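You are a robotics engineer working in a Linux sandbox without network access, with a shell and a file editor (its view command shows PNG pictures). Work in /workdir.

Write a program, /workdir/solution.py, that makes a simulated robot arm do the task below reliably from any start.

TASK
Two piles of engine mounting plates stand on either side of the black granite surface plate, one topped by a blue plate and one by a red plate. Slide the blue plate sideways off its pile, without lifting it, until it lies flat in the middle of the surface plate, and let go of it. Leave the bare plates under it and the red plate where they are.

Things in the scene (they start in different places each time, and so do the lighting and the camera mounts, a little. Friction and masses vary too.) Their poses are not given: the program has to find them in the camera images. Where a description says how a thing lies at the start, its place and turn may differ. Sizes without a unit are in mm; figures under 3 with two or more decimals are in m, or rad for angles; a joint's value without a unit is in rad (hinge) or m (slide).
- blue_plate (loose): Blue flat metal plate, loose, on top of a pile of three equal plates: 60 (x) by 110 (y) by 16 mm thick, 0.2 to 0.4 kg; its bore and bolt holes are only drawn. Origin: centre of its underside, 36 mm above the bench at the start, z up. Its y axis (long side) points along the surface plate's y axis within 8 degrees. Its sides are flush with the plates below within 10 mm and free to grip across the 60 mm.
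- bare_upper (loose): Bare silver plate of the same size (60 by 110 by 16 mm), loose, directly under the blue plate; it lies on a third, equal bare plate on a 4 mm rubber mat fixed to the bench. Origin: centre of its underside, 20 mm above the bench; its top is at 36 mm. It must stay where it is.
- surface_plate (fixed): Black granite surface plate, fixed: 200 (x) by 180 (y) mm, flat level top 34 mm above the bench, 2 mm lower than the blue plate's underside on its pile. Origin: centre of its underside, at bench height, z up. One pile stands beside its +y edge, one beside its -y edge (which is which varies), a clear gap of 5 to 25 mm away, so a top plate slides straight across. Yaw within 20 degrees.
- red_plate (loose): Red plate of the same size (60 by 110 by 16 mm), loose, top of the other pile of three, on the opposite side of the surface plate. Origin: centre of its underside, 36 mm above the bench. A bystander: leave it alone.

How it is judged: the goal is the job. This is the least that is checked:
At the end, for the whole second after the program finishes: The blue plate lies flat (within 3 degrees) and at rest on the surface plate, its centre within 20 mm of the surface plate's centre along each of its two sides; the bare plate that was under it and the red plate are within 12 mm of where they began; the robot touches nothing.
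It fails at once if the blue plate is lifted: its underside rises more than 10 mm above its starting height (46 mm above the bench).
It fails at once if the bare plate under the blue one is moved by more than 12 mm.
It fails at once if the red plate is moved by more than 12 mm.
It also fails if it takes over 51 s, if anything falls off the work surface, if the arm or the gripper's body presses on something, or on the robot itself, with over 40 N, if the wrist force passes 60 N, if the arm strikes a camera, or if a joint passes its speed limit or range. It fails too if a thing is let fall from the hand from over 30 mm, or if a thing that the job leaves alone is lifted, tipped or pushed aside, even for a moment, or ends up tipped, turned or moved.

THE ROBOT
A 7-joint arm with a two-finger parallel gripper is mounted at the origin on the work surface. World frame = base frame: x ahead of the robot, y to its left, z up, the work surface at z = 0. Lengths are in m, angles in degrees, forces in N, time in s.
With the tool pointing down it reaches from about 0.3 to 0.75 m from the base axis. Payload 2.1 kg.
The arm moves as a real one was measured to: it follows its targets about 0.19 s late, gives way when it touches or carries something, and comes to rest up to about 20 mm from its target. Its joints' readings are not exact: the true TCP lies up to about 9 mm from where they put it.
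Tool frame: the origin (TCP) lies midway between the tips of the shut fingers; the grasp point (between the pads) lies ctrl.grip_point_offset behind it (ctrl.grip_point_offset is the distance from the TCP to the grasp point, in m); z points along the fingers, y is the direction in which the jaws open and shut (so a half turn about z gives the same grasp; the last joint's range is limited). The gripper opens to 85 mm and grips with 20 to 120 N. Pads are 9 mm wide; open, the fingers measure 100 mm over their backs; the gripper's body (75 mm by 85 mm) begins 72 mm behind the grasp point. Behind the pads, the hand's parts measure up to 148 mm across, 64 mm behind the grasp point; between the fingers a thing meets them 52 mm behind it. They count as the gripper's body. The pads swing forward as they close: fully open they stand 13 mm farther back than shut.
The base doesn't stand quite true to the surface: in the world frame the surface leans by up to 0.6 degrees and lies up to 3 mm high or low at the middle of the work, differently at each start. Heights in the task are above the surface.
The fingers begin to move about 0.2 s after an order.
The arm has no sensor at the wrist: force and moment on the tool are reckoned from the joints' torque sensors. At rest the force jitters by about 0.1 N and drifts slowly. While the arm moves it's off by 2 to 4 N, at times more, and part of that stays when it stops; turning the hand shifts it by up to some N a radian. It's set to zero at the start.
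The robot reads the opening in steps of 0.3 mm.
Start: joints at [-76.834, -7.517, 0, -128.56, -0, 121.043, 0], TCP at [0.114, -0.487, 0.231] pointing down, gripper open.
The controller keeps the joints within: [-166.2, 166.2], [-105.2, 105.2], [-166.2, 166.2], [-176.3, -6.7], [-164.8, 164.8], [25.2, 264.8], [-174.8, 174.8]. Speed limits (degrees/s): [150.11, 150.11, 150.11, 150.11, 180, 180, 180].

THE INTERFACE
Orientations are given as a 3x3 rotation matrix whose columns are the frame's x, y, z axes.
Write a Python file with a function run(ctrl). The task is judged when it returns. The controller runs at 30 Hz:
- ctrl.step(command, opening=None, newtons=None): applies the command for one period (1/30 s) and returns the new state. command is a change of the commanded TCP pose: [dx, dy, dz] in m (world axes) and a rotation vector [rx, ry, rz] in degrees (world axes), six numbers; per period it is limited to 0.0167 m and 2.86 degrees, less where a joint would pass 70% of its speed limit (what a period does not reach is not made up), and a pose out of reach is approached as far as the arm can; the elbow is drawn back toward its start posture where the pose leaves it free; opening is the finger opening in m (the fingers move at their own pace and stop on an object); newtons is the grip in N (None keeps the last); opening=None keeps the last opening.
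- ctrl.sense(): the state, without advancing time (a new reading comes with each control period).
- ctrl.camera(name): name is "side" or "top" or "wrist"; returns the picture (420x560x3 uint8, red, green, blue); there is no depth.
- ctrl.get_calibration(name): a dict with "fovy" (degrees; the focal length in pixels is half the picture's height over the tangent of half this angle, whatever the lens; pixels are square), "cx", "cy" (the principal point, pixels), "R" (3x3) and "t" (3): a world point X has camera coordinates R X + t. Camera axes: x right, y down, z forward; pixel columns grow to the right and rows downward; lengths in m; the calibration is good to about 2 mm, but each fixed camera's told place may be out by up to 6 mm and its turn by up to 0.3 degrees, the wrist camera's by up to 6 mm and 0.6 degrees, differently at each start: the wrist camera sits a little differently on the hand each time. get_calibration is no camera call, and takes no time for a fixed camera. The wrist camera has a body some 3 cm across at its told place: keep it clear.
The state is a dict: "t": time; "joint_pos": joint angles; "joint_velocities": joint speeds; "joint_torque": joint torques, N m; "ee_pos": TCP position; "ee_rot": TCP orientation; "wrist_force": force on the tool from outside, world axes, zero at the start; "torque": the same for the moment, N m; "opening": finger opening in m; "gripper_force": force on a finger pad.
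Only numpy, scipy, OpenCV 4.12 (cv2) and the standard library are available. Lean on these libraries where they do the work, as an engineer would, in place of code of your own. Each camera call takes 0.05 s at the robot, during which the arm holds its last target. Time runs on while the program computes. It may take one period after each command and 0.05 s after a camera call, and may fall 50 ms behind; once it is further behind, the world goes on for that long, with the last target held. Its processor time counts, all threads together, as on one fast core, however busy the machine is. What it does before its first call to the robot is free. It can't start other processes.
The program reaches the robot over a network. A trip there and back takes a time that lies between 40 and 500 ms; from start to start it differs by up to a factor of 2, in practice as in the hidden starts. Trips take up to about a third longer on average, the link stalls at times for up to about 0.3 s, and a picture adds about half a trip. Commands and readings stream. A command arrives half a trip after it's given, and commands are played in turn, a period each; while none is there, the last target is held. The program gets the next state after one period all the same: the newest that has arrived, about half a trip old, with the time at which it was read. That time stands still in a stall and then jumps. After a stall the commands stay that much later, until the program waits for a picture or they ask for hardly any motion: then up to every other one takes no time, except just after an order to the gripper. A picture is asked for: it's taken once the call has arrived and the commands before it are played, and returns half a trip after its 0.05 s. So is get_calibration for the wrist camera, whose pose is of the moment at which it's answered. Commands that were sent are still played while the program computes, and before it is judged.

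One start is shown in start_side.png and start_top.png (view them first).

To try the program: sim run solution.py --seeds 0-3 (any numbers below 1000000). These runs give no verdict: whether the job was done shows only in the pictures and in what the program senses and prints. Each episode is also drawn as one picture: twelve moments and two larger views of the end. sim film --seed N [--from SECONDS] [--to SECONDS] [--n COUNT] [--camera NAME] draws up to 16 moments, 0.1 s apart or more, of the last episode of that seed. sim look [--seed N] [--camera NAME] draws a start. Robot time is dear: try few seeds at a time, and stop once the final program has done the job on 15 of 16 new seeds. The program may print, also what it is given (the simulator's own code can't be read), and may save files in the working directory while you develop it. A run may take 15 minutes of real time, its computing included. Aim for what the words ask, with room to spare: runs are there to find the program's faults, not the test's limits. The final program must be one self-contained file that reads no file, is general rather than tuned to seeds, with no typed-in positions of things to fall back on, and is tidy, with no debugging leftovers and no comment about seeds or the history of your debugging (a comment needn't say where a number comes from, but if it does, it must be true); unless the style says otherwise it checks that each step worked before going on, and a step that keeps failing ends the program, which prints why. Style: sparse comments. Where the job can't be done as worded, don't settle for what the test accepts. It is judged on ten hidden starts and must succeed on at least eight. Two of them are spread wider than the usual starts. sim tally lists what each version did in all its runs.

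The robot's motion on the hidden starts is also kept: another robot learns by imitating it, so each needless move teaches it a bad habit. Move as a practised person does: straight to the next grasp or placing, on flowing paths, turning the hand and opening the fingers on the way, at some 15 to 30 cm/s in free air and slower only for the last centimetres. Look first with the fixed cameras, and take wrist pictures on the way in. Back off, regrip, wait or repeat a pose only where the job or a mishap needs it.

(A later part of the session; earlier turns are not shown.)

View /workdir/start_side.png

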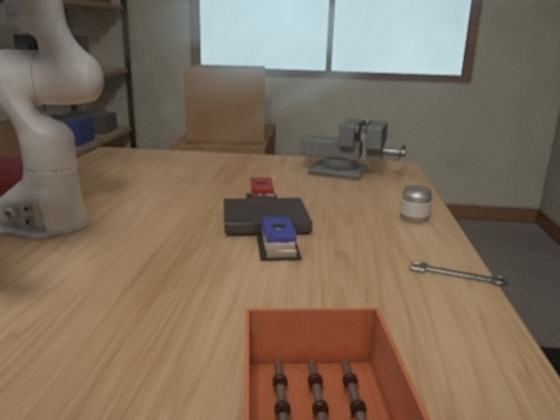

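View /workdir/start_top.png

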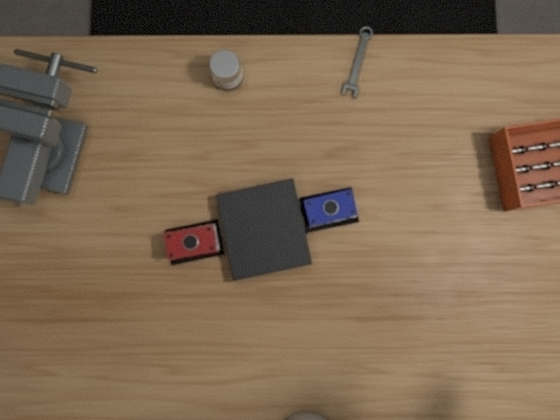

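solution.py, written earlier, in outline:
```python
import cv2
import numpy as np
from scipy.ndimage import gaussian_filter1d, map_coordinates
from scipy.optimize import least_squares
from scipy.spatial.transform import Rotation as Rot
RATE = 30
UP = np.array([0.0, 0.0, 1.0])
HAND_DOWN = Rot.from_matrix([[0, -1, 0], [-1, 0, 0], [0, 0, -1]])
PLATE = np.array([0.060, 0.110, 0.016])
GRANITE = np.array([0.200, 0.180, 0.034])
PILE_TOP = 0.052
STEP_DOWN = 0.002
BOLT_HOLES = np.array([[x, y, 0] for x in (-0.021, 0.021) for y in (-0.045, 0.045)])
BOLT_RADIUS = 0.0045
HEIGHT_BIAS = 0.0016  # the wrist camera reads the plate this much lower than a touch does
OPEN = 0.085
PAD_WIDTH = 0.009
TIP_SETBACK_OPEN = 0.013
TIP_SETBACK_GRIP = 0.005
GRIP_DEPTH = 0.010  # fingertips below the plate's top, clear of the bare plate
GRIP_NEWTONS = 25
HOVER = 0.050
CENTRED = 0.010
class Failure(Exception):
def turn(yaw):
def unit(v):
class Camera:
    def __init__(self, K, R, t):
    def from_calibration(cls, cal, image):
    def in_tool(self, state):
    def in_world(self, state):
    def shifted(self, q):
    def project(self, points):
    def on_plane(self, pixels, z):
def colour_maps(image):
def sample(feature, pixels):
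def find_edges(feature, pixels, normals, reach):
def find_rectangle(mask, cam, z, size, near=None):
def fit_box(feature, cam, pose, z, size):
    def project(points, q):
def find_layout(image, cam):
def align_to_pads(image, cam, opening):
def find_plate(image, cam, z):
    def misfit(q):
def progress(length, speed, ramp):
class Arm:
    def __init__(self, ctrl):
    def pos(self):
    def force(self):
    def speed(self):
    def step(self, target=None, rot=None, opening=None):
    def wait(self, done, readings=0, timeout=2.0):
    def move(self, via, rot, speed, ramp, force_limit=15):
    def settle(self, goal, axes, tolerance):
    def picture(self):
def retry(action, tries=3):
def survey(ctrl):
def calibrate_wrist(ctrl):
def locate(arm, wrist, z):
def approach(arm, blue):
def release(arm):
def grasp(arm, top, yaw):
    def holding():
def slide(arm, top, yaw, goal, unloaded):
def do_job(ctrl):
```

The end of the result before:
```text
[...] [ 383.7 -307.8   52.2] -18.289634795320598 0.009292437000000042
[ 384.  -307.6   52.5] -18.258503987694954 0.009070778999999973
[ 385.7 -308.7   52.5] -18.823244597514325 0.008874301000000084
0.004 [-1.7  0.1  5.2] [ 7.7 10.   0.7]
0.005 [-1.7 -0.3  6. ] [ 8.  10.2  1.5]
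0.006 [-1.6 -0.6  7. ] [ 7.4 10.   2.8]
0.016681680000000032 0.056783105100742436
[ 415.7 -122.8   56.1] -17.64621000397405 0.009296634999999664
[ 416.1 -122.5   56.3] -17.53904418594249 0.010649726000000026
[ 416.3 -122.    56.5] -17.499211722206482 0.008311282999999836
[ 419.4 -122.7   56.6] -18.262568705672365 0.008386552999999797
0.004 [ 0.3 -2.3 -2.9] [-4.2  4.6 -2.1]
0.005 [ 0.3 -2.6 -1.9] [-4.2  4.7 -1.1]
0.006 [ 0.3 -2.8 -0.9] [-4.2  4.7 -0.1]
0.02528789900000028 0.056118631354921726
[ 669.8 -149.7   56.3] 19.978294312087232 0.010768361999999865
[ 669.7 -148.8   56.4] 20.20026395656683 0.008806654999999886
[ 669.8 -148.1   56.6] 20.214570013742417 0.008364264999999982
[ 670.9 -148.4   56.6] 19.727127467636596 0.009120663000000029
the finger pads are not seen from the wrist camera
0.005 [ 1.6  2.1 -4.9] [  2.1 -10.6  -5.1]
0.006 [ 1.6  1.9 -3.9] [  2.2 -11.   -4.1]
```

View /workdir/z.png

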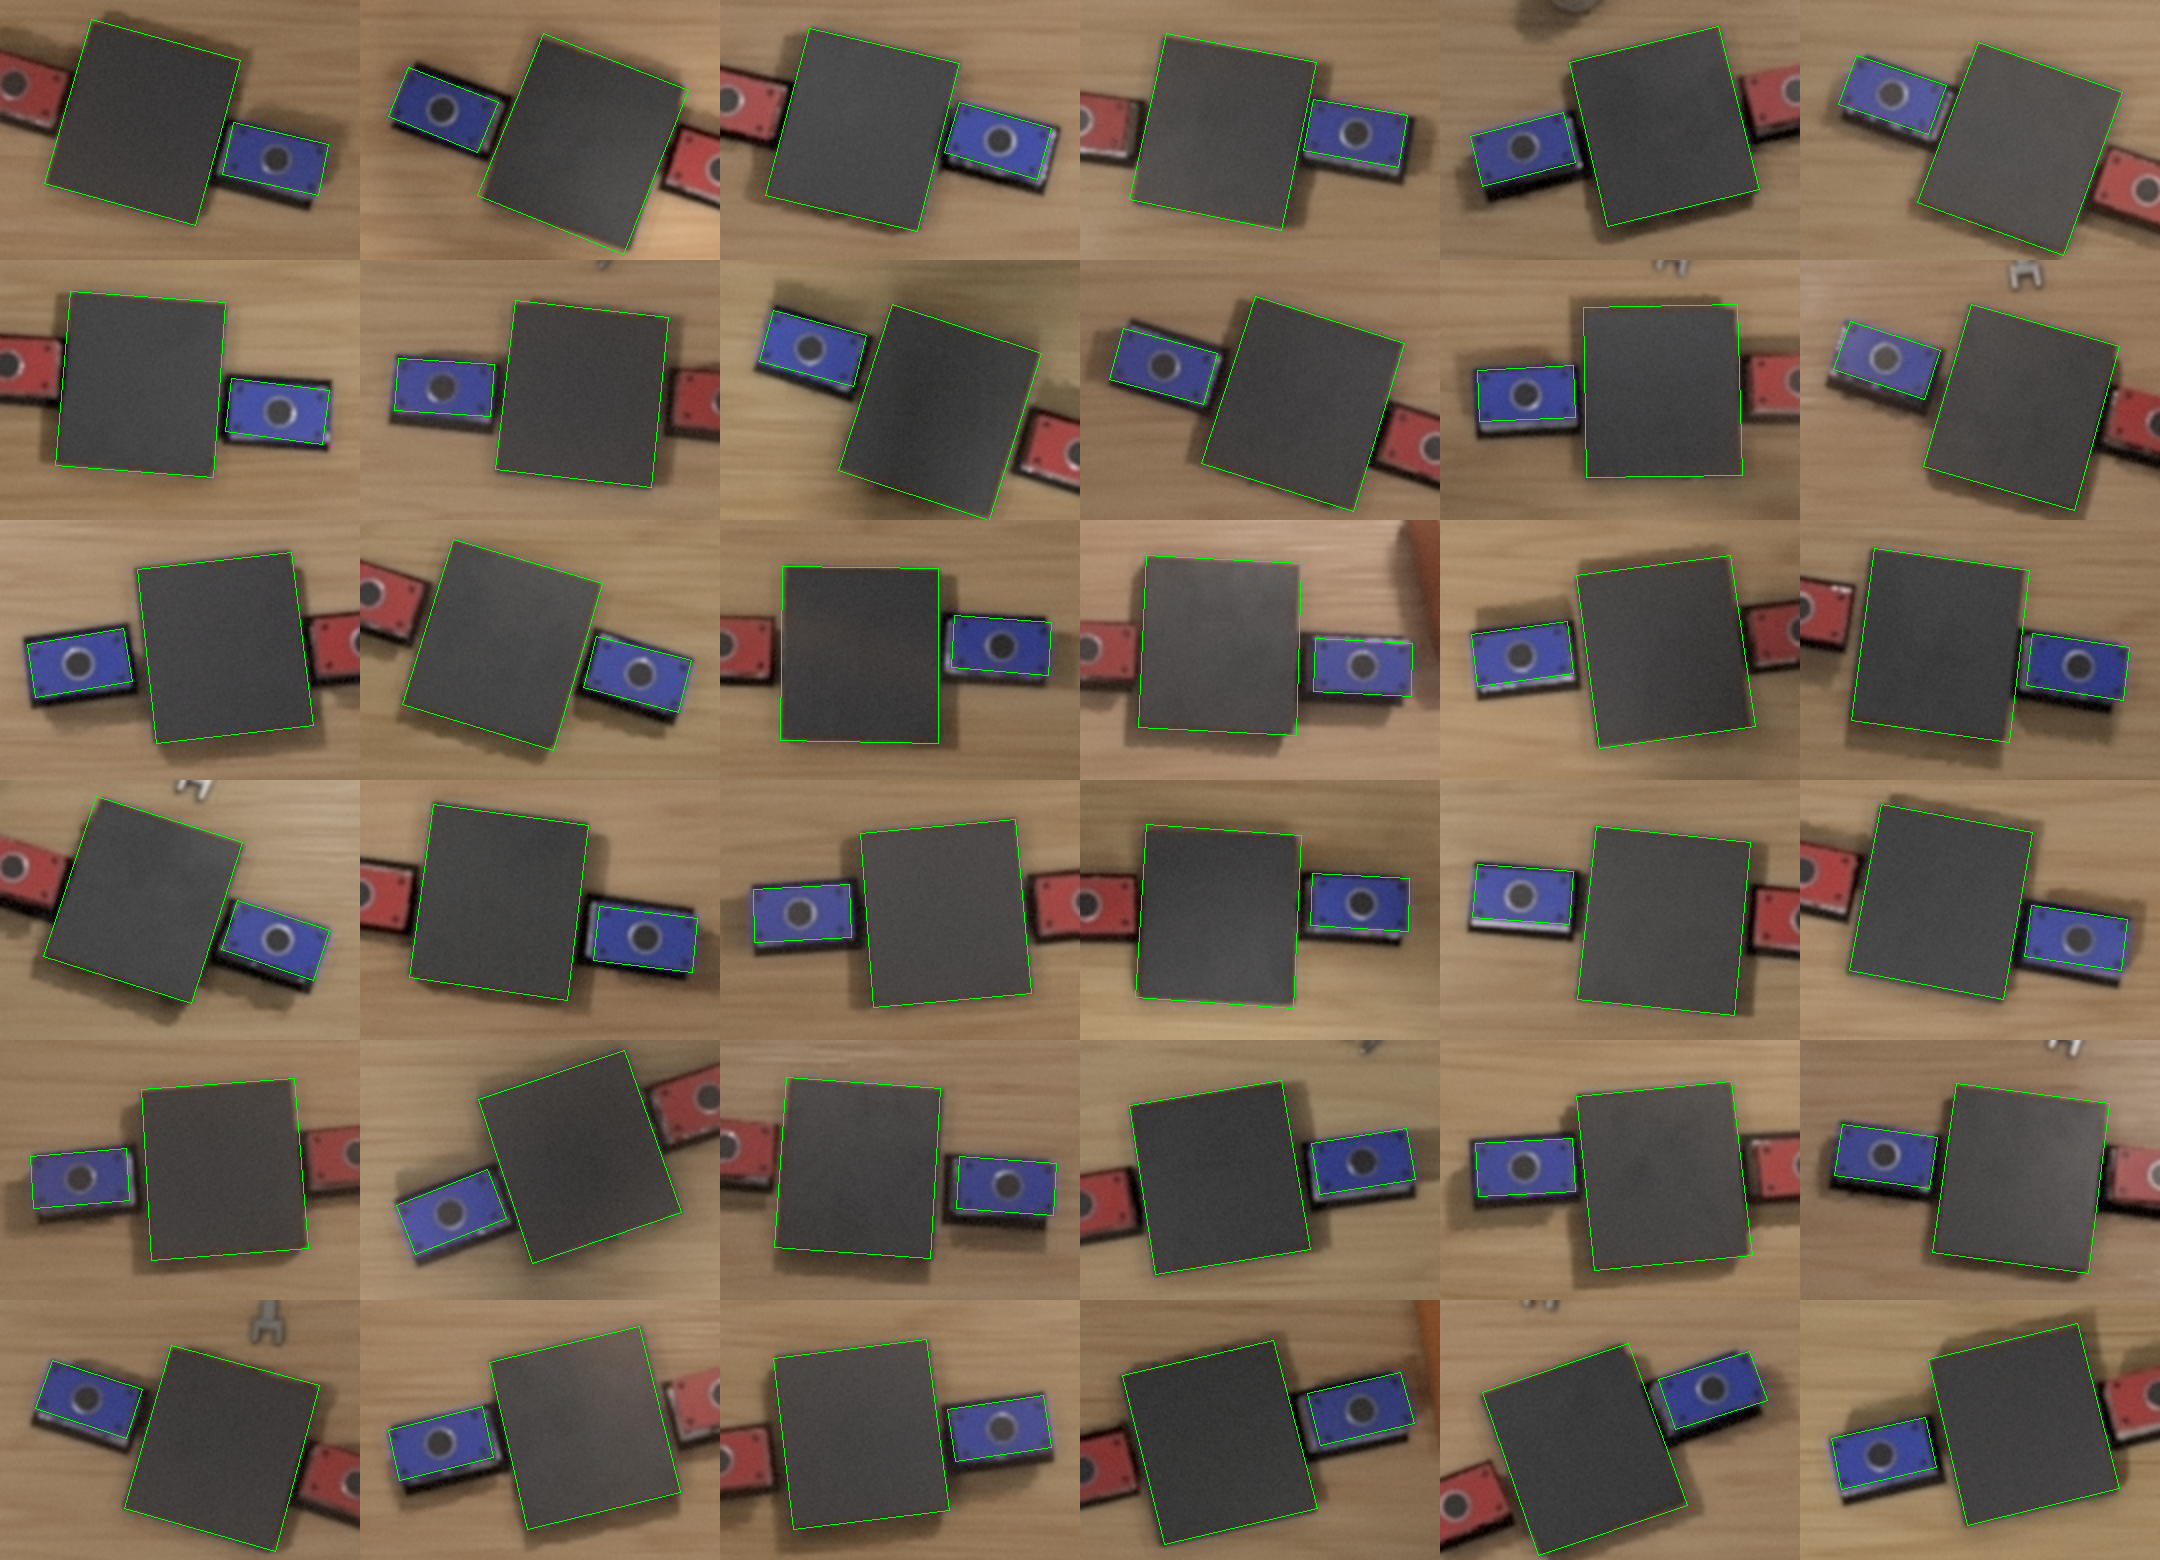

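```bash
cd /workdir; cat > wrap.txt <<'E'

import pickle,time
_run=run
class Spy:
    def __init__(s,c): s.c=c; s.log=[]; s.pics=[]; s.p=c.sense()['ee_pos'].copy(); s.cals=[]
    def sense(s): return s.c.sense()
    def step(s,cmd,o=None,n=None):
        st=s.c.step(cmd,o,n); s.p=s.p+cmd[:3]; s.log.append((s.p,o,st)); return st
    def camera(s,n):
        a=s.c.sense(); im=s.c.camera(n); s.pics.append((n,im,a,s.c.sense())); return im
    def get_calibration(s,n):
        c=s.c.get_calibration(n); s.cals.append((c,s.c.sense())); return c
def run(ctrl):
    s=Spy(ctrl); _run(s); print('t',ctrl.sense()['t'])
    for i in range(15): s.step(np.zeros(6))
    s.camera('wrist'); s.camera('side')
    name="data/r%d.pkl"%(time.time()*1000%1e8); print(name)
    pickle.dump((s.log,s.pics,s.cals),open(name,'wb'))
E
cat > show.py <<'E'
import pickle,sys
from solution import *
np.set_printoptions(precision=1,suppress=True,linewidth=200)
for f in sys.argv[2:]:
    log,pics,cals=pickle.load(open(f,'rb')); print(f)
    w=align_to_pads(pics[1][1],Camera.from_calibration(cals[1][0],pics[1][1]).in_tool(cals[1][1]),pics[1][3]['opening'])
    for n,im,a,b in pics[2:]:
        if n=='wrist':
            try: p,y=find_plate(im,w.in_world(b),PILE_TOP)
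            except Failure as e: print(e); continue
            print(' pic t %.2f %.2f'%(a['t'],b['t']),'moved',(b['ee_pos']-a['ee_pos'])*1e3,'v',b['joint_velocities'],'plate',p*1e3,'%.1f'%np.degrees(y))
    for p,o,s in log[75::int(sys.argv[1])]:
        R=s['ee_rot']
        print('%.2f'%s['t'],p*1e3,s['ee_pos']*1e3,R[:2,2]*57.3,s['wrist_force'],'%.1f %.1f'%(s['opening']*1e3,s['gripper_force']))
E
cat solution.py wrap.txt > dev.py; sim run dev.py --seeds 0,1,5; python3 show.py 4 data/r*.pkl; sim tally
```

```text
seed 0: ran (12.78 s)
  peaks (forces smoothed over 0.04 s; joint_speed as a share of its limit): {'wrist_N': 7.26, 'joint_speed': 0.29}
  printed:
    Done: the blue plate lies -3, -1 mm from the middle
    t 10.325
    data/r21464959.pkl
seed 1: ran (14.0 s)
  peaks (forces smoothed over 0.04 s; joint_speed as a share of its limit): {'wrist_N': 5.61, 'joint_speed': 0.24}
  printed:
    Done: the blue plate lies 2, -2 mm from the middle
    t 11.3833
    data/r21465685.pkl
seed 5: ran (13.97 s)
  peaks (forces smoothed over 0.04 s; joint_speed as a share of its limit): {'wrist_N': 6.72, 'joint_speed': 0.32}
  printed:
    Done: the blue plate lies 1, -1 mm from the middle
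    t 11.4417
    data/r21465348.pkl
seed 0 drawn, picture: /workdir/pics/film_12_0.png
seed 1 drawn, picture: /workdir/pics/film_12_1.png
seed 5 drawn, picture: /workdir/pics/film_12_5.png
3 run
data/r21464959.pkl
 pic t 3.57 3.84 moved [-0.1 -1.  -0.2] v [ 9.  -0.  -8.3  0.  -1.6 -0.1  2. ] plate [ 416.1 -122.4   56.9] -17.5
 pic t 10.00 10.32 moved [-0.2 -0.4  0.2] v [ 1.6  0.  -1.6 -0.1  0.   0.   0. ] plate [465.   20.3  55.8] -17.3
 pic t 10.82 11.11 moved [0. 0. 0.] v [ 1.5  0.  -1.6 -0.  -0.  -0.  -0. ] plate [465.   20.5  55.6] -17.3
3.22 [ 421.4 -113.6  102. ] [ 412.9 -119.1  137. ] [-0.5 -0.5] [ 3.5 -0.5 -0.1] 85.4 0.0
3.37 [ 421.4 -113.6  102. ] [ 416.4 -111.   115.2] [-0.7 -0. ] [ 2.5 -1.7 -1. ] 85.4 0.0
3.49 [ 421.4 -113.6  102. ] [ 416.6 -110.4  104.6] [-1.   0.5] [ 1.8 -0.8 -0.4] 85.4 0.0
3.93 [ 421.3 -113.6  101.9] [ 416.3 -111.6  101.7] [-1.1  0.7] [ 2.  -1.1 -0.8] 85.4 0.0
4.06 [ 420.7 -114.8   98.5] [ 416.4 -111.1  101.8] [-1.1  0.7] [ 2.  -0.8 -0.6] 85.4 0.0
4.19 [ 418.7 -118.    86.4] [ 416.5 -111.2  101.9] [-1.1  0.7] [ 1.9 -0.9 -0.7] 85.4 0.0
4.32 [ 416.9 -121.1   67.5] [ 416.4 -111.9  102.1] [-1.1  0.6] [ 2.2 -0.7 -0.9] 85.4 0.0
4.45 [ 416.2 -122.3   50.8] [ 416.9 -114.4  100.6] [-0.9  0.4] [ 2.6 -0.9 -0.4] 85.4 0.0
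4.59 [ 416.1 -122.4   43. ] [ 415.9 -119.1   90.1] [-0.6  0. ] [ 2.7 -1.4  0.5] 85.4 0.0
4.72 [ 416.1 -122.4   41.9] [ 413.5 -122.5   73.4] [-0.6 -0.1] [ 2.6 -1.3  0.3] 85.4 0.0
4.85 [ 416.1 -122.4   41.9] [ 411.5 -123.3   55.2] [-0.8  0.2] [ 2.7 -1.9 -1.2] 85.4 0.0
4.99 [ 416.1 -122.4   41.9] [ 410.2 -122.    43. ] [-1.1  0.6] [ 2.4 -1.4 -1.7] 85.4 0.0
5.13 [ 416.1 -122.4   41.9] [ 409.6 -121.    39.9] [-1.2  0.8] [ 2.2 -1.6 -0.8] 85.4 0.0
5.27 [ 417.8 -122.9   42.4] [ 409.9 -120.6   39.9] [-1.2  0.7] [ 2.5 -1.8 -0.4] 85.4 0.0
5.38 [ 419.4 -123.5   42.9] [ 410.  -120.4   39.8] [-1.2  0.7] [ 2.5 -1.5 -0.5] 85.4 0.0
5.53 [ 421.1 -124.    43.4] [ 410.2 -120.7   39.9] [-1.2  0.6] [ 2.4 -1.8 -0.8] 85.4 0.0
5.65 [ 422.5 -124.4   43.9] [ 411.2 -121.2   40.5] [-1.1  0.6] [ 2.1 -1.6 -0.7] 85.4 0.0
5.78 [ 422.9 -124.5   44. ] [ 413.1 -121.9   41.6] [-1.   0.5] [ 2.5 -1.6 -0.7] 85.4 0.0
5.93 [ 422.9 -124.5   44. ] [ 415.2 -122.7   42.8] [-0.8  0.4] [ 2.7 -1.5 -1. ] 85.4 0.0
6.06 [ 422.9 -124.5   44. ] [ 416.5 -123.2   43.5] [-0.7  0.3] [ 2.7 -1.3 -0.9] 85.4 0.0
6.19 [ 422.9 -124.5   44. ] [ 416.9 -123.4   43.7] [-0.6  0.3] [ 2.8 -1.2 -1.5] 69.6 0.0
6.33 [ 422.9 -124.5   44. ] [ 418.1 -123.9   44.4] [-0.5  0.2] [ 3.5 -1.  -3.9] 58.2 28.4
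6.47 [ 423.2 -123.5   44. ] [ 418.1 -123.8   44.2] [-0.5  0.2] [ 2.5 -0.4  1.6] 58.2 28.8
6.58 [ 424.8 -118.2   44.2] [ 418.1 -123.8   44.2] [-0.5  0.2] [ 2.1 -0.3  2.5] 58.2 28.9
6.73 [ 428.3 -107.    44.7] [ 418.2 -123.8   44.2] [-0.6  0.1] [ 2.  -0.9  2.4] 58.2 28.9
6.87 [432.9 -92.3  45. ] [ 418.5 -123.    44.2] [-0.5  0.1] [ 2.3 -1.8  0.2] 58.2 28.7
6.99 [437.7 -77.1  44.8] [ 420.1 -117.9   44.3] [-0.5  0.1] [ 2.2 -2.3 -0.3] 58.2 28.7
7.13 [442.4 -61.9  44.6] [ 423.6 -105.4   44.4] [-0.5  0.1] [ 2.2 -1.6 -0.6] 58.2 28.6
7.27 [447.2 -46.7  44.4] [427.5 -90.   44.5] [-0.5  0.1] [ 3.2 -1.2 -1.5] 58.2 28.6
7.40 [451.9 -31.5  44.1] [431.9 -73.8  44.6] [-0.4  0.1] [ 3.1 -2.4 -1.5] 58.2 28.6
7.53 [456.7 -16.3  43.6] [436.4 -58.1  44.3] [-0.4  0.1] [ 4.  -1.5 -1.9] 58.2 28.5
7.67 [461.4  -1.3  43.2] [441.4 -43.1  44.1] [-0.3  0.1] [ 3.8 -1.1 -1.4] 58.2 28.6
7.79 [465.3  11.1  42.9] [446.2 -29.4  44.1] [-0.2  0.1] [ 3.6 -0.9 -1.2] 58.2 28.6
7.93 [467.4  17.9  42.8] [451.5 -13.7  43.6] [-0.1  0.1] [ 4.1 -1.2 -4.2] 58.2 28.3
8.07 [467.9  19.7  42.3] [456.5   0.6  43.3] [0.1 0.1] [ 2.7 -1.8  2.1] 58.2 28.8
8.20 [468.   19.8  42.3] [461.   11.9  43.5] [0.3 0.1] [ 3.1 -1.7  0.8] 58.2 28.7
8.32 [468.   19.8  42.3] [463.5  18.1  43.6] [0.4 0.2] [ 2.2 -2.3  2.1] 58.2 28.7
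8.45 [468.   19.8  42.3] [464.4  19.9  43.6] [0.4 0.2] [ 1.7 -2.1  2.5] 58.2 28.8
8.59 [468.   19.8  42.3] [464.4  19.9  43.6] [0.4 0.2] [ 1.4 -1.6  3.2] 58.2 28.8
8.72 [468.   19.8  42.3] [464.5  19.9  43.6] [0.4 0.1] [ 1.4 -1.5  3.3] 58.2 28.9
8.85 [468.   19.8  42.3] [464.3  19.9  43.3] [0.4 0.1] [ 2.5 -1.6  0.7] 63.0 0.0
9.00 [468.   19.8  43.3] [463.9  19.3  42.1] [0.2 0. ] [ 2.2 -1.9  0.6] 84.4 0.0
9.13 [468.   19.8  54.4] [463.9  18.9  41.8] [ 0.2 -0. ] [ 2.1 -2.   0.4] 84.9 0.0
9.27 [468.   19.8  77.9] [464.2  18.7  41.9] [ 0.2 -0.1] [ 2.1 -1.9  0.6] 84.9 0.0
9.39 [468.   19.8  99.3] [465.4  18.8  42.8] [ 0.3 -0.1] [ 2.  -1.6 -0.2] 84.9 0.0
9.53 [468.   19.8 106.9] [467.2  18.3  49.2] [-0.2 -0.2] [ 2.9 -2.  -2. ] 84.9 0.0
9.67 [468.   19.8 107.3] [470.4  17.5  69. ] [-0.4 -0.5] [ 2.4 -2.9 -0.3] 84.9 0.0
9.79 [468.   19.8 107.3] [472.6  17.2  89.3] [-0.1 -0.7] [ 3.  -2.2  0. ] 84.9 0.0
9.93 [468.   19.8 107.3] [472.8  17.4 102.8] [ 0.3 -0.9] [ 2.7 -2.1  1.5] 84.9 0.0
10.39 [468.   19.8 107.3] [472.7  17.1 105.3] [ 0.4 -0.9] [ 2.8 -2.4  0.1] 84.9 0.0
10.53 [468.   19.8 107.3] [472.7  17.2 105.3] [ 0.4 -0.9] [ 2.8 -2.3  0.2] 84.9 0.0
10.66 [468.   19.8 107.3] [472.7  17.2 105.3] [ 0.4 -0.9] [ 2.9 -2.4  0.3] 84.9 0.0
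10.79 [468.   19.8 107.3] [472.7  17.2 105.3] [ 0.4 -0.9] [ 2.7 -2.3  0.3] 84.9 0.0
data/r21465348.pkl
 pic t 4.46 4.85 moved [ 4.1 -1.  -0.6] v [ 8.5  0.  -7.9  0.6 -0.   0.  -0. ] plate [528.3 108.4  55.2] -8.7
 pic t 11.12 11.44 moved [-1.3  0.1 -0.8] v [ 0.   0.   0.  -0.1  0.  -0.  -0. ] plate [526.4 -53.1  52.3] -8.4
 pic t 11.94 12.26 moved [0. 0. 0.] v [ 0. -0.  0. -0.  0.  0.  0.] plate [526.8 -53.2  52.5] -8.5
3.24 [472.5   2.7 178. ] [409.1 -96.4 202. ] [-1.  -1.1] [ 1.4 -1.5  0.2] 85.4 0.0
3.38 [488.4  34.6 167.4] [425.3 -64.  196. ] [-0.7 -1.1] [ 0.9 -0.9 -0.5] 85.4 0.0
3.51 [503.2  65.6 153.6] [441.9 -31.9 189.7] [-0.4 -0.9] [ 1.9 -0.4 -1.3] 85.4 0.0
3.64 [515.1  92.2 135.7] [457.9  -1.6 182.3] [-0.4 -1.1] [ 1.1 -0.9 -0.1] 85.4 0.0
3.77 [521.3 106.7 116.6] [473.2  28.3 172.9] [-0.3 -1.4] [ 1.3 -1.6  0.1] 85.4 0.0
3.91 [522.6 109.7 105. ] [487.7  57.4 160.7] [-0.2 -1.7] [ 1.9 -0.6  0.4] 85.4 0.0
4.04 [522.6 109.8 102.1] [499.   82.9 145.2] [-0.3 -1.5] [ 2.7 -0.5  1.3] 85.4 0.0
4.17 [522.6 109.8 102. ] [506.5  99.7 128.3] [-0.4 -1.1] [1.9 0.3 0.2] 85.4 0.0
4.31 [522.6 109.8 102. ] [510.1 107.8 109.7] [-1.  -0.5] [ 1.8 -0.4 -0.4] 85.4 0.0
4.43 [522.6 109.8 102. ] [511.3 108.1 100.2] [-1.5 -0.1] [ 2.8 -0.7  0.6] 85.4 0.0
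4.94 [522.7 109.8 101.5] [515.7 106.9  98.5] [-1.3 -0.6] [ 2.5 -0.7  1. ] 85.4 0.0
5.08 [523.8 109.5  96. ] [515.7 107.   98.4] [-1.3 -0.6] [ 2.5 -0.5  1. ] 85.4 0.0
5.22 [526.1 109.   81.1] [515.9 106.5  98.3] [-1.3 -0.7] [ 2.5 -0.5  1.5] 85.4 0.0
5.35 [527.8 108.5  61.4] [516.2 105.5  97.7] [-1.3 -0.9] [ 2.7 -0.6  1.1] 85.4 0.0
5.48 [528.3 108.4  46.3] [517.9 105.4  94.9] [-1.  -0.8] [ 2.8 -1.4  1. ] 85.4 0.0
5.61 [528.3 108.4  40.6] [520.3 106.3  84.9] [-0.9 -0.6] [ 2.8 -1.5  0.6] 85.4 0.0
5.74 [528.3 108.4  40.2] [521.9 106.2  66.3] [-0.9 -0.4] [ 3.  -0.9  0.7] 85.4 0.0
5.88 [528.3 108.4  40.2] [521.1 106.2  46.8] [-1.3 -0.1] [ 2.  -0.4  0.1] 85.4 0.0
6.02 [528.3 108.4  40.2] [519.7 106.5  37.4] [-1.6 -0. ] [ 2.3  0.5 -0.2] 85.4 0.0
6.15 [529.4 108.2  40.7] [519.9 106.4  36.2] [-1.6 -0.2] [ 2.5 -0.   0.6] 85.4 0.0
6.28 [531.5 107.9  41.7] [520.9 106.5  36.3] [-1.5 -0.4] [ 2.6  0.1 -0. ] 85.4 0.0
6.41 [533.2 107.7  42.7] [521.6 106.   36.3] [-1.4 -0.6] [2.3 0.3 0.2] 85.4 0.0
6.55 [534.7 107.4  43.7] [523.4 105.1  36.9] [-1.2 -0.8] [2.4 0.4 0.3] 85.4 0.0
6.66 [535.5 107.3  44.5] [525.3 104.7  37.7] [-1.1 -0.9] [ 2.9 -0.3  0.1] 85.4 0.0
6.82 [535.5 107.3  44.7] [528.1 104.6  39.1] [-0.8 -0.9] [ 2.8 -0.6  0.4] 85.4 0.0
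6.94 [535.5 107.3  44.7] [529.8 104.6  39.9] [-0.7 -0.9] [ 2.5 -0.3 -0.1] 85.4 0.0
7.08 [535.5 107.3  44.7] [530.9 104.8  40.4] [-0.6 -0.9] [ 2.3 -0.4 -0.4] 85.4 0.0
7.19 [535.5 107.3  44.7] [531.1 104.9  40.4] [-0.6 -0.9] [ 2.4 -0.5 -0.5] 74.6 0.0
7.34 [535.5 107.3  44.7] [532.2 105.2  41.4] [-0.5 -0.9] [ 1.5 -1.1 -2. ] 58.2 29.3
7.48 [535.4 106.3  44.3] [532.  105.   40.8] [-0.6 -0.9] [ 0.8 -1.   2.7] 58.2 29.8
7.62 [535.  100.7  44.4] [532.2 105.1  40.8] [-0.6 -0.9] [ 0.7 -1.1  2.4] 58.2 29.8
7.75 [534.3  89.   44.6] [532.3 105.1  40.8] [-0.6 -0.9] [ 0.7 -0.7  2.6] 58.2 29.8
7.87 [533.2  73.6  44.8] [532.3 104.9  40.8] [-0.6 -0.8] [1.4 0.4 1.7] 58.2 29.8
8.02 [532.2  57.8  44.8] [533.1 100.3  40.8] [-0.7 -0.8] [1.8 1.4 1.5] 58.2 29.7
8.15 [531.1  42.   44.6] [535.   89.1  40.8] [-0.7 -0.8] [1.5 1.8 1.9] 58.2 29.7
8.28 [530.   26.1  44.5] [537.   73.9  40.7] [-0.7 -0.9] [1.7 1.  1.1] 58.2 29.7
8.41 [529.   10.3  44.4] [537.3  58.2  40.5] [-0.9 -0.9] [3.2 1.  1.1] 58.2 29.7
8.55 [527.9  -5.6  44.2] [535.9  40.1  40.2] [-1.1 -1. ] [2.8 0.9 1. ] 58.2 29.6
8.68 [526.8 -21.4  44. ] [533.8  23.5  39.6] [-1.3 -1. ] [2.8 0.2 0.4] 58.2 29.6
8.81 [525.8 -36.7  43.8] [532.3   8.4  39.3] [-1.4 -0.9] [1.6 0.2 1. ] 58.2 29.6
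8.93 [525.  -48.5  43.6] [531.   -6.4  39.1] [-1.4 -0.9] [ 1.7 -0.2  0.2] 58.2 29.6
9.08 [524.6 -54.   43.6] [528.9 -24.5  38.2] [-1.5 -0.9] [2.2 1.1 1.2] 58.2 29.7
9.21 [524.6 -55.1  43.6] [528.  -38.6  38.1] [-1.5 -0.9] [2.9 0.4 0.4] 58.2 29.5
9.34 [524.6 -55.1  43.6] [526.9 -50.3  38. ] [-1.5 -0.9] [ 2.4 -0.5  1.2] 58.2 29.5
9.48 [524.6 -55.1  43.6] [526.3 -55.8  38. ] [-1.6 -0.9] [ 2.  -0.5  0.7] 58.2 29.5
9.61 [524.6 -55.1  43.6] [526.3 -56.1  38. ] [-1.6 -0.8] [ 2.  -0.7  0.8] 58.2 29.5
9.74 [524.6 -55.1  43.6] [526.3 -56.1  37.9] [-1.6 -0.8] [ 2.1 -0.7  0.7] 58.2 29.5
9.88 [524.6 -55.1  43.6] [526.3 -56.1  38. ] [-1.6 -0.8] [ 2.1 -0.6  0.7] 58.2 29.5
10.02 [524.6 -55.1  43.6] [525.9 -56.1  37.8] [-1.6 -0.8] [ 2.2 -0.6  0.9] 68.0 0.0
10.15 [524.6 -55.1  46. ] [525.9 -56.1  37.8] [-1.6 -0.8] [ 2.4 -0.5  0.8] 84.9 0.0
10.28 [524.6 -55.1  60.9] [525.9 -56.   37.8] [-1.6 -0.8] [ 2.4 -0.7  0.7] 84.9 0.0
10.42 [524.6 -55.1  85.5] [526.  -56.   37.9] [-1.6 -0.8] [ 2.4 -0.5  0.5] 84.9 0.0
10.55 [524.6 -55.1 103.9] [527.6 -56.1  40.8] [-1.3 -0.8] [ 2.1 -0.2 -0.7] 84.9 0.0
10.68 [524.6 -55.1 108.5] [531.5 -56.6  51.5] [-0.5 -0.9] [ 2.5 -0.4 -0.6] 84.9 0.0
10.82 [524.6 -55.1 108.6] [531.4 -57.1  73.9] [-0.2 -1. ] [2.2 0.1 0.6] 84.9 0.0
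10.95 [524.6 -55.1 108.6] [530.8 -57.5  95.8] [ 0.1 -1.1] [ 2.  -0.4  1.1] 84.9 0.0
11.07 [524.6 -55.1 108.6] [531.  -57.7 106.6] [ 0.5 -1.2] [ 2.3 -0.4  0.9] 84.9 0.0
11.54 [524.6 -55.1 108.6] [529.8 -57.6 106.9] [ 0.4 -1.2] [ 2.6 -0.3 -0.5] 84.9 0.0
11.67 [524.6 -55.1 108.6] [529.8 -57.6 106.9] [ 0.4 -1.2] [ 2.7 -0.2 -0.5] 84.9 0.0
11.81 [524.6 -55.1 108.6] [529.8 -57.6 106.9] [ 0.4 -1.2] [ 2.6 -0.3 -0.6] 84.9 0.0
11.94 [524.6 -55.1 108.6] [529.8 -57.6 106.9] [ 0.4 -1.2] [ 2.6 -0.3 -0.6] 84.9 0.0
data/r21465685.pkl
 pic t 4.28 4.67 moved [ 4.  -4.5  2.1] v [ 3.7  0.  -3.5  0.4  1.1  0.  -0.1] plate [ 670.6 -149.    56.6] 20.2
 pic t 11.00 11.38 moved [-2.1 -0.3 -1.7] v [ 0.4  0.  -0.4 -0.   0.1  0.   0. ] plate [626.2   5.1  53.9] 21.7
 pic t 11.88 12.27 moved [-0.  0. -0.] v [ 0.2  0.1 -0.2  0.1  0.1  0.1 -0. ] plate [626.5   5.2  54.3] 21.8
3.35 [ 623.  -155.4  155.4] [ 515.9 -210.7  194.2] [-0.5 -0.1] [-0.2  0.9 -0.2] 85.4 0.0
3.48 [ 647.  -139.7  136.6] [ 543.9 -192.7  186.5] [-0.4 -0.1] [1.1 1.4 0.8] 85.4 0.0
3.60 [ 659.7 -131.5  116.8] [ 572.2 -173.9  177.1] [-0.3 -0.1] [ 1.6  1.2 -0.4] 85.4 0.0
3.74 [ 662.1 -129.9  105. ] [ 603.1 -153.2  163.3] [-0.2  0. ] [ 1.2  1.8 -0.5] 85.4 0.0
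3.89 [ 662.2 -129.8  102.1] [ 629.8 -135.2  142.8] [-0.4  0.2] [1.1 1.8 1.3] 85.4 0.0
4.03 [ 662.2 -129.8  102. ] [ 645.1 -125.9  120.5] [-0.7  0.5] [ 0.5  1.7 -0.6] 85.4 0.0
4.15 [ 662.2 -129.8  102. ] [ 651.1 -124.1  103.2] [-1.   0.7] [ 1.3  1.8 -1.6] 85.4 0.0
4.28 [ 662.2 -129.8  102. ] [ 652.9 -127.1   95.5] [-1.2  0.5] [ 0.6  1.4 -1.4] 85.4 0.0
4.81 [ 662.5 -130.4  101.2] [ 657.  -131.1   97.5] [-0.9 -0.5] [ 0.1  1.2 -0.9] 85.4 0.0
4.93 [ 664.3 -134.6   95. ] [ 657.  -131.2   97.4] [-0.9 -0.5] [ 0.   1.1 -0.8] 85.4 0.0
5.07 [ 667.5 -141.9   80.6] [ 656.9 -131.5   97.4] [-1.  -0.5] [ 0.1  0.9 -0.8] 85.4 0.0
5.20 [ 669.8 -147.2   62. ] [ 656.6 -132.5   96.8] [-1.  -0.5] [ 0.4  1.6 -0.1] 85.4 0.0
5.33 [ 670.6 -148.8   47.5] [ 656.2 -135.9   94.6] [-1.1 -0.7] [0.3 2.2 0.7] 85.4 0.0
5.46 [ 670.6 -149.    42.1] [ 656.9 -141.6   86.3] [-1.  -0.9] [0.3 0.9 1.5] 85.4 0.0
5.59 [ 670.6 -149.    41.6] [ 658.1 -147.7   69.1] [-1.  -0.8] [0.1 0.9 0.5] 85.4 0.0
5.73 [ 670.6 -149.    41.6] [ 659.  -150.7   49. ] [-1.1 -0.7] [0.3 0.9 0.1] 85.4 0.0
5.87 [ 670.6 -149.    41.6] [ 659.8 -150.5   38. ] [-1.2 -0.6] [ 0.5  0.2 -0.7] 85.4 0.0
6.00 [ 671.2 -148.7   42. ] [ 661.2 -149.7   36.5] [-1.2 -0.5] [-0.8  0.7  0.2] 85.4 0.0
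6.13 [ 673.2 -148.    43.2] [ 663.6 -149.5   38.3] [-1.  -0.6] [ 0.2  1.  -0. ] 85.4 0.0
6.26 [ 674.8 -147.4   44. ] [ 664.4 -149.6   38.9] [-0.9 -0.6] [-0.4  1.1 -0.1] 85.4 0.0
6.41 [ 676.3 -146.9   44.7] [ 665.1 -149.6   39.3] [-0.8 -0.6] [-0.8  1.  -0.1] 85.4 0.0
6.54 [ 677.  -146.6   45. ] [ 667.  -149.2   40.6] [-0.7 -0.6] [ 0.1  1.1 -0.2] 85.4 0.0
6.66 [ 677.  -146.6   45. ] [ 668.8 -148.5   41.9] [-0.5 -0.7] [ 0.5  1.4 -0. ] 85.4 0.0
6.78 [ 677.  -146.6   45. ] [ 670.4 -147.9   43.1] [-0.4 -0.7] [0.5 1.2 0.2] 85.4 0.0
6.93 [ 677.  -146.6   45. ] [ 671.7 -147.5   44. ] [-0.2 -0.7] [ 0.9  1.6 -0.2] 80.6 0.0
7.08 [ 677.  -146.6   45. ] [ 671.7 -147.8   44. ] [-0.2 -0.7] [2.5 2.4 3.8] 59.5 4.8
7.20 [ 676.9 -146.4   45. ] [ 672.7 -147.8   44.5] [-0.2 -0.7] [-0.4  1.2 -0.5] 58.2 28.9
7.33 [ 676.  -143.7   45. ] [ 672.8 -147.8   44.5] [-0.2 -0.7] [-0.7  1.5  2.3] 58.2 29.2
7.46 [ 673.  -135.5   45.2] [ 672.9 -147.8   44.5] [-0.2 -0.7] [-0.6  1.3  2.4] 58.2 29.2
7.59 [ 668.4 -122.2   45.4] [ 672.9 -147.8   44.5] [-0.2 -0.7] [-0.8  1.   2.8] 58.2 29.2
7.73 [ 663.1 -107.3   45.9] [ 673.  -147.3   44.4] [-0.2 -0.8] [ 0.2 -0.3  3.6] 58.2 29.3
7.87 [657.8 -92.3  46.6] [ 673.9 -143.    44.4] [-0.2 -0.8] [ 0.5 -1.   3.4] 58.2 29.3
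7.97 [652.6 -77.3  47.4] [ 675.  -134.4   44.4] [-0.2 -0.7] [ 2.1 -1.7  4. ] 58.2 29.3
8.14 [647.3 -62.3  48.2] [ 672.9 -114.8   44.3] [-0.4 -0.5] [2.  0.3 3.7] 58.2 29.2
8.27 [642.  -47.3  48.9] [669.2 -98.9  44.3] [-0.4 -0.5] [0.7 0.3 2.2] 58.2 29.2
8.40 [636.7 -32.3  49.2] [663.5 -82.4  44. ] [-0.6 -0.5] [0.9 0.4 2.4] 58.2 29.2
8.54 [631.5 -17.4  49.3] [657.2 -65.9  43.7] [-0.7 -0.5] [0.9 0.4 1. ] 58.2 29.1
8.66 [626.8  -4.1  49.1] [652.  -52.8  43.5] [-0.8 -0.5] [0.8 0.5 0.6] 58.2 29.0
8.81 [623.9   4.1  49. ] [644.7 -35.9  42.7] [-0.9 -0.5] [ 0.7  1.2 -1.1] 58.2 28.8
8.93 [622.9   6.8  49. ] [640.2 -22.9  42.6] [-0.9 -0.5] [0.8 0.5 0.3] 58.2 29.0
9.06 [622.9   7.   49. ] [634.9  -9.1  42.6] [-0.9 -0.6] [ 1.5  0.9 -0.3] 58.2 29.0
9.20 [622.9   7.   49. ] [630.3   1.7  42.6] [-1.  -0.6] [1.4 0.5 0.3] 58.2 28.9
9.34 [622.9   7.   49. ] [627.8   6.1  42.6] [-1.  -0.5] [ 1.1  1.4 -0.1] 58.2 28.9
9.44 [622.9   7.   49. ] [627.3   6.2  42.6] [-1.  -0.5] [ 1.2  1.5 -0.1] 58.2 29.0
9.61 [622.9   7.   49. ] [627.2   6.   42.6] [-1.  -0.4] [1.2 1.7 0.2] 58.2 29.0
9.73 [622.9   7.   49. ] [627.1   5.9  42.6] [-1.  -0.4] [1.2 1.6 0.3] 58.2 29.0
9.87 [622.9   7.   49. ] [626.6   5.7  42.3] [-1.1 -0.5] [0.8 1.1 0.2] 66.5 0.0
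10.00 [622.9   7.   51.4] [626.4   5.   42.2] [-1.1 -0.5] [ 0.8  1.1 -0.1] 84.7 0.0
10.12 [622.9   7.   66.3] [626.5   4.7  42.4] [-1.1 -0.6] [0.8 1.1 0.3] 84.9 0.0
10.27 [622.9   7.   90.9] [626.6   4.7  42.6] [-1.1 -0.6] [ 1.   1.  -0.1] 84.9 0.0
10.41 [622.9   7.  109.3] [627.5   4.9  44.5] [-0.9 -0.6] [ 0.9  0.8 -0.5] 84.9 0.0
10.54 [622.9   7.  113.9] [631.5   5.   54.1] [-0.1 -0.6] [ 1.   1.7 -1.4] 84.9 0.0
10.68 [622.9   7.  114. ] [632.6   4.7  74.2] [ 0.4 -0.6] [ 1.2  0.8 -1. ] 84.9 0.0
10.79 [622.9   7.  114. ] [631.9   4.5  95. ] [ 0.6 -0.7] [1.5 0.7 1.2] 84.9 0.0
10.94 [622.9   7.  114. ] [631.5   4.6 111.5] [ 0.9 -0.7] [1.5 1.2 0.5] 84.9 0.0
11.42 [622.9   7.  114. ] [629.4   4.4 111.6] [ 0.7 -0.8] [ 1.6  0.9 -0.4] 84.9 0.0
11.55 [622.9   7.  114. ] [629.4   4.4 111.6] [ 0.7 -0.8] [ 1.8  0.9 -0.4] 84.9 0.0
11.71 [622.9   7.  114. ] [629.4   4.4 111.6] [ 0.7 -0.8] [ 1.7  0.8 -0.5] 84.9 0.0
11.84 [622.9   7.  114. ] [629.4   4.4 111.6] [ 0.7 -0.8] [ 1.6  0.6 -0.4] 84.9 0.0
version 1, grab.py: 6 runs, on seeds 0-5; peak wrist force 0 N, highest fall 0 mm, largest shift of a thing to be left alone 0 mm
version 2, probe.py: 3 runs, on seeds 0-2; peak wrist force 10 N, highest fall 0 mm, largest shift of a thing to be left alone 0 mm
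version 3, dev.py: 3 runs, on seeds 0-1,5; peak wrist force 7 N, highest fall 0 mm, largest shift of a thing to be left alone 0 mm
The program as it stands hasn't run.
```

View /workdir/pics/film_12_0.png

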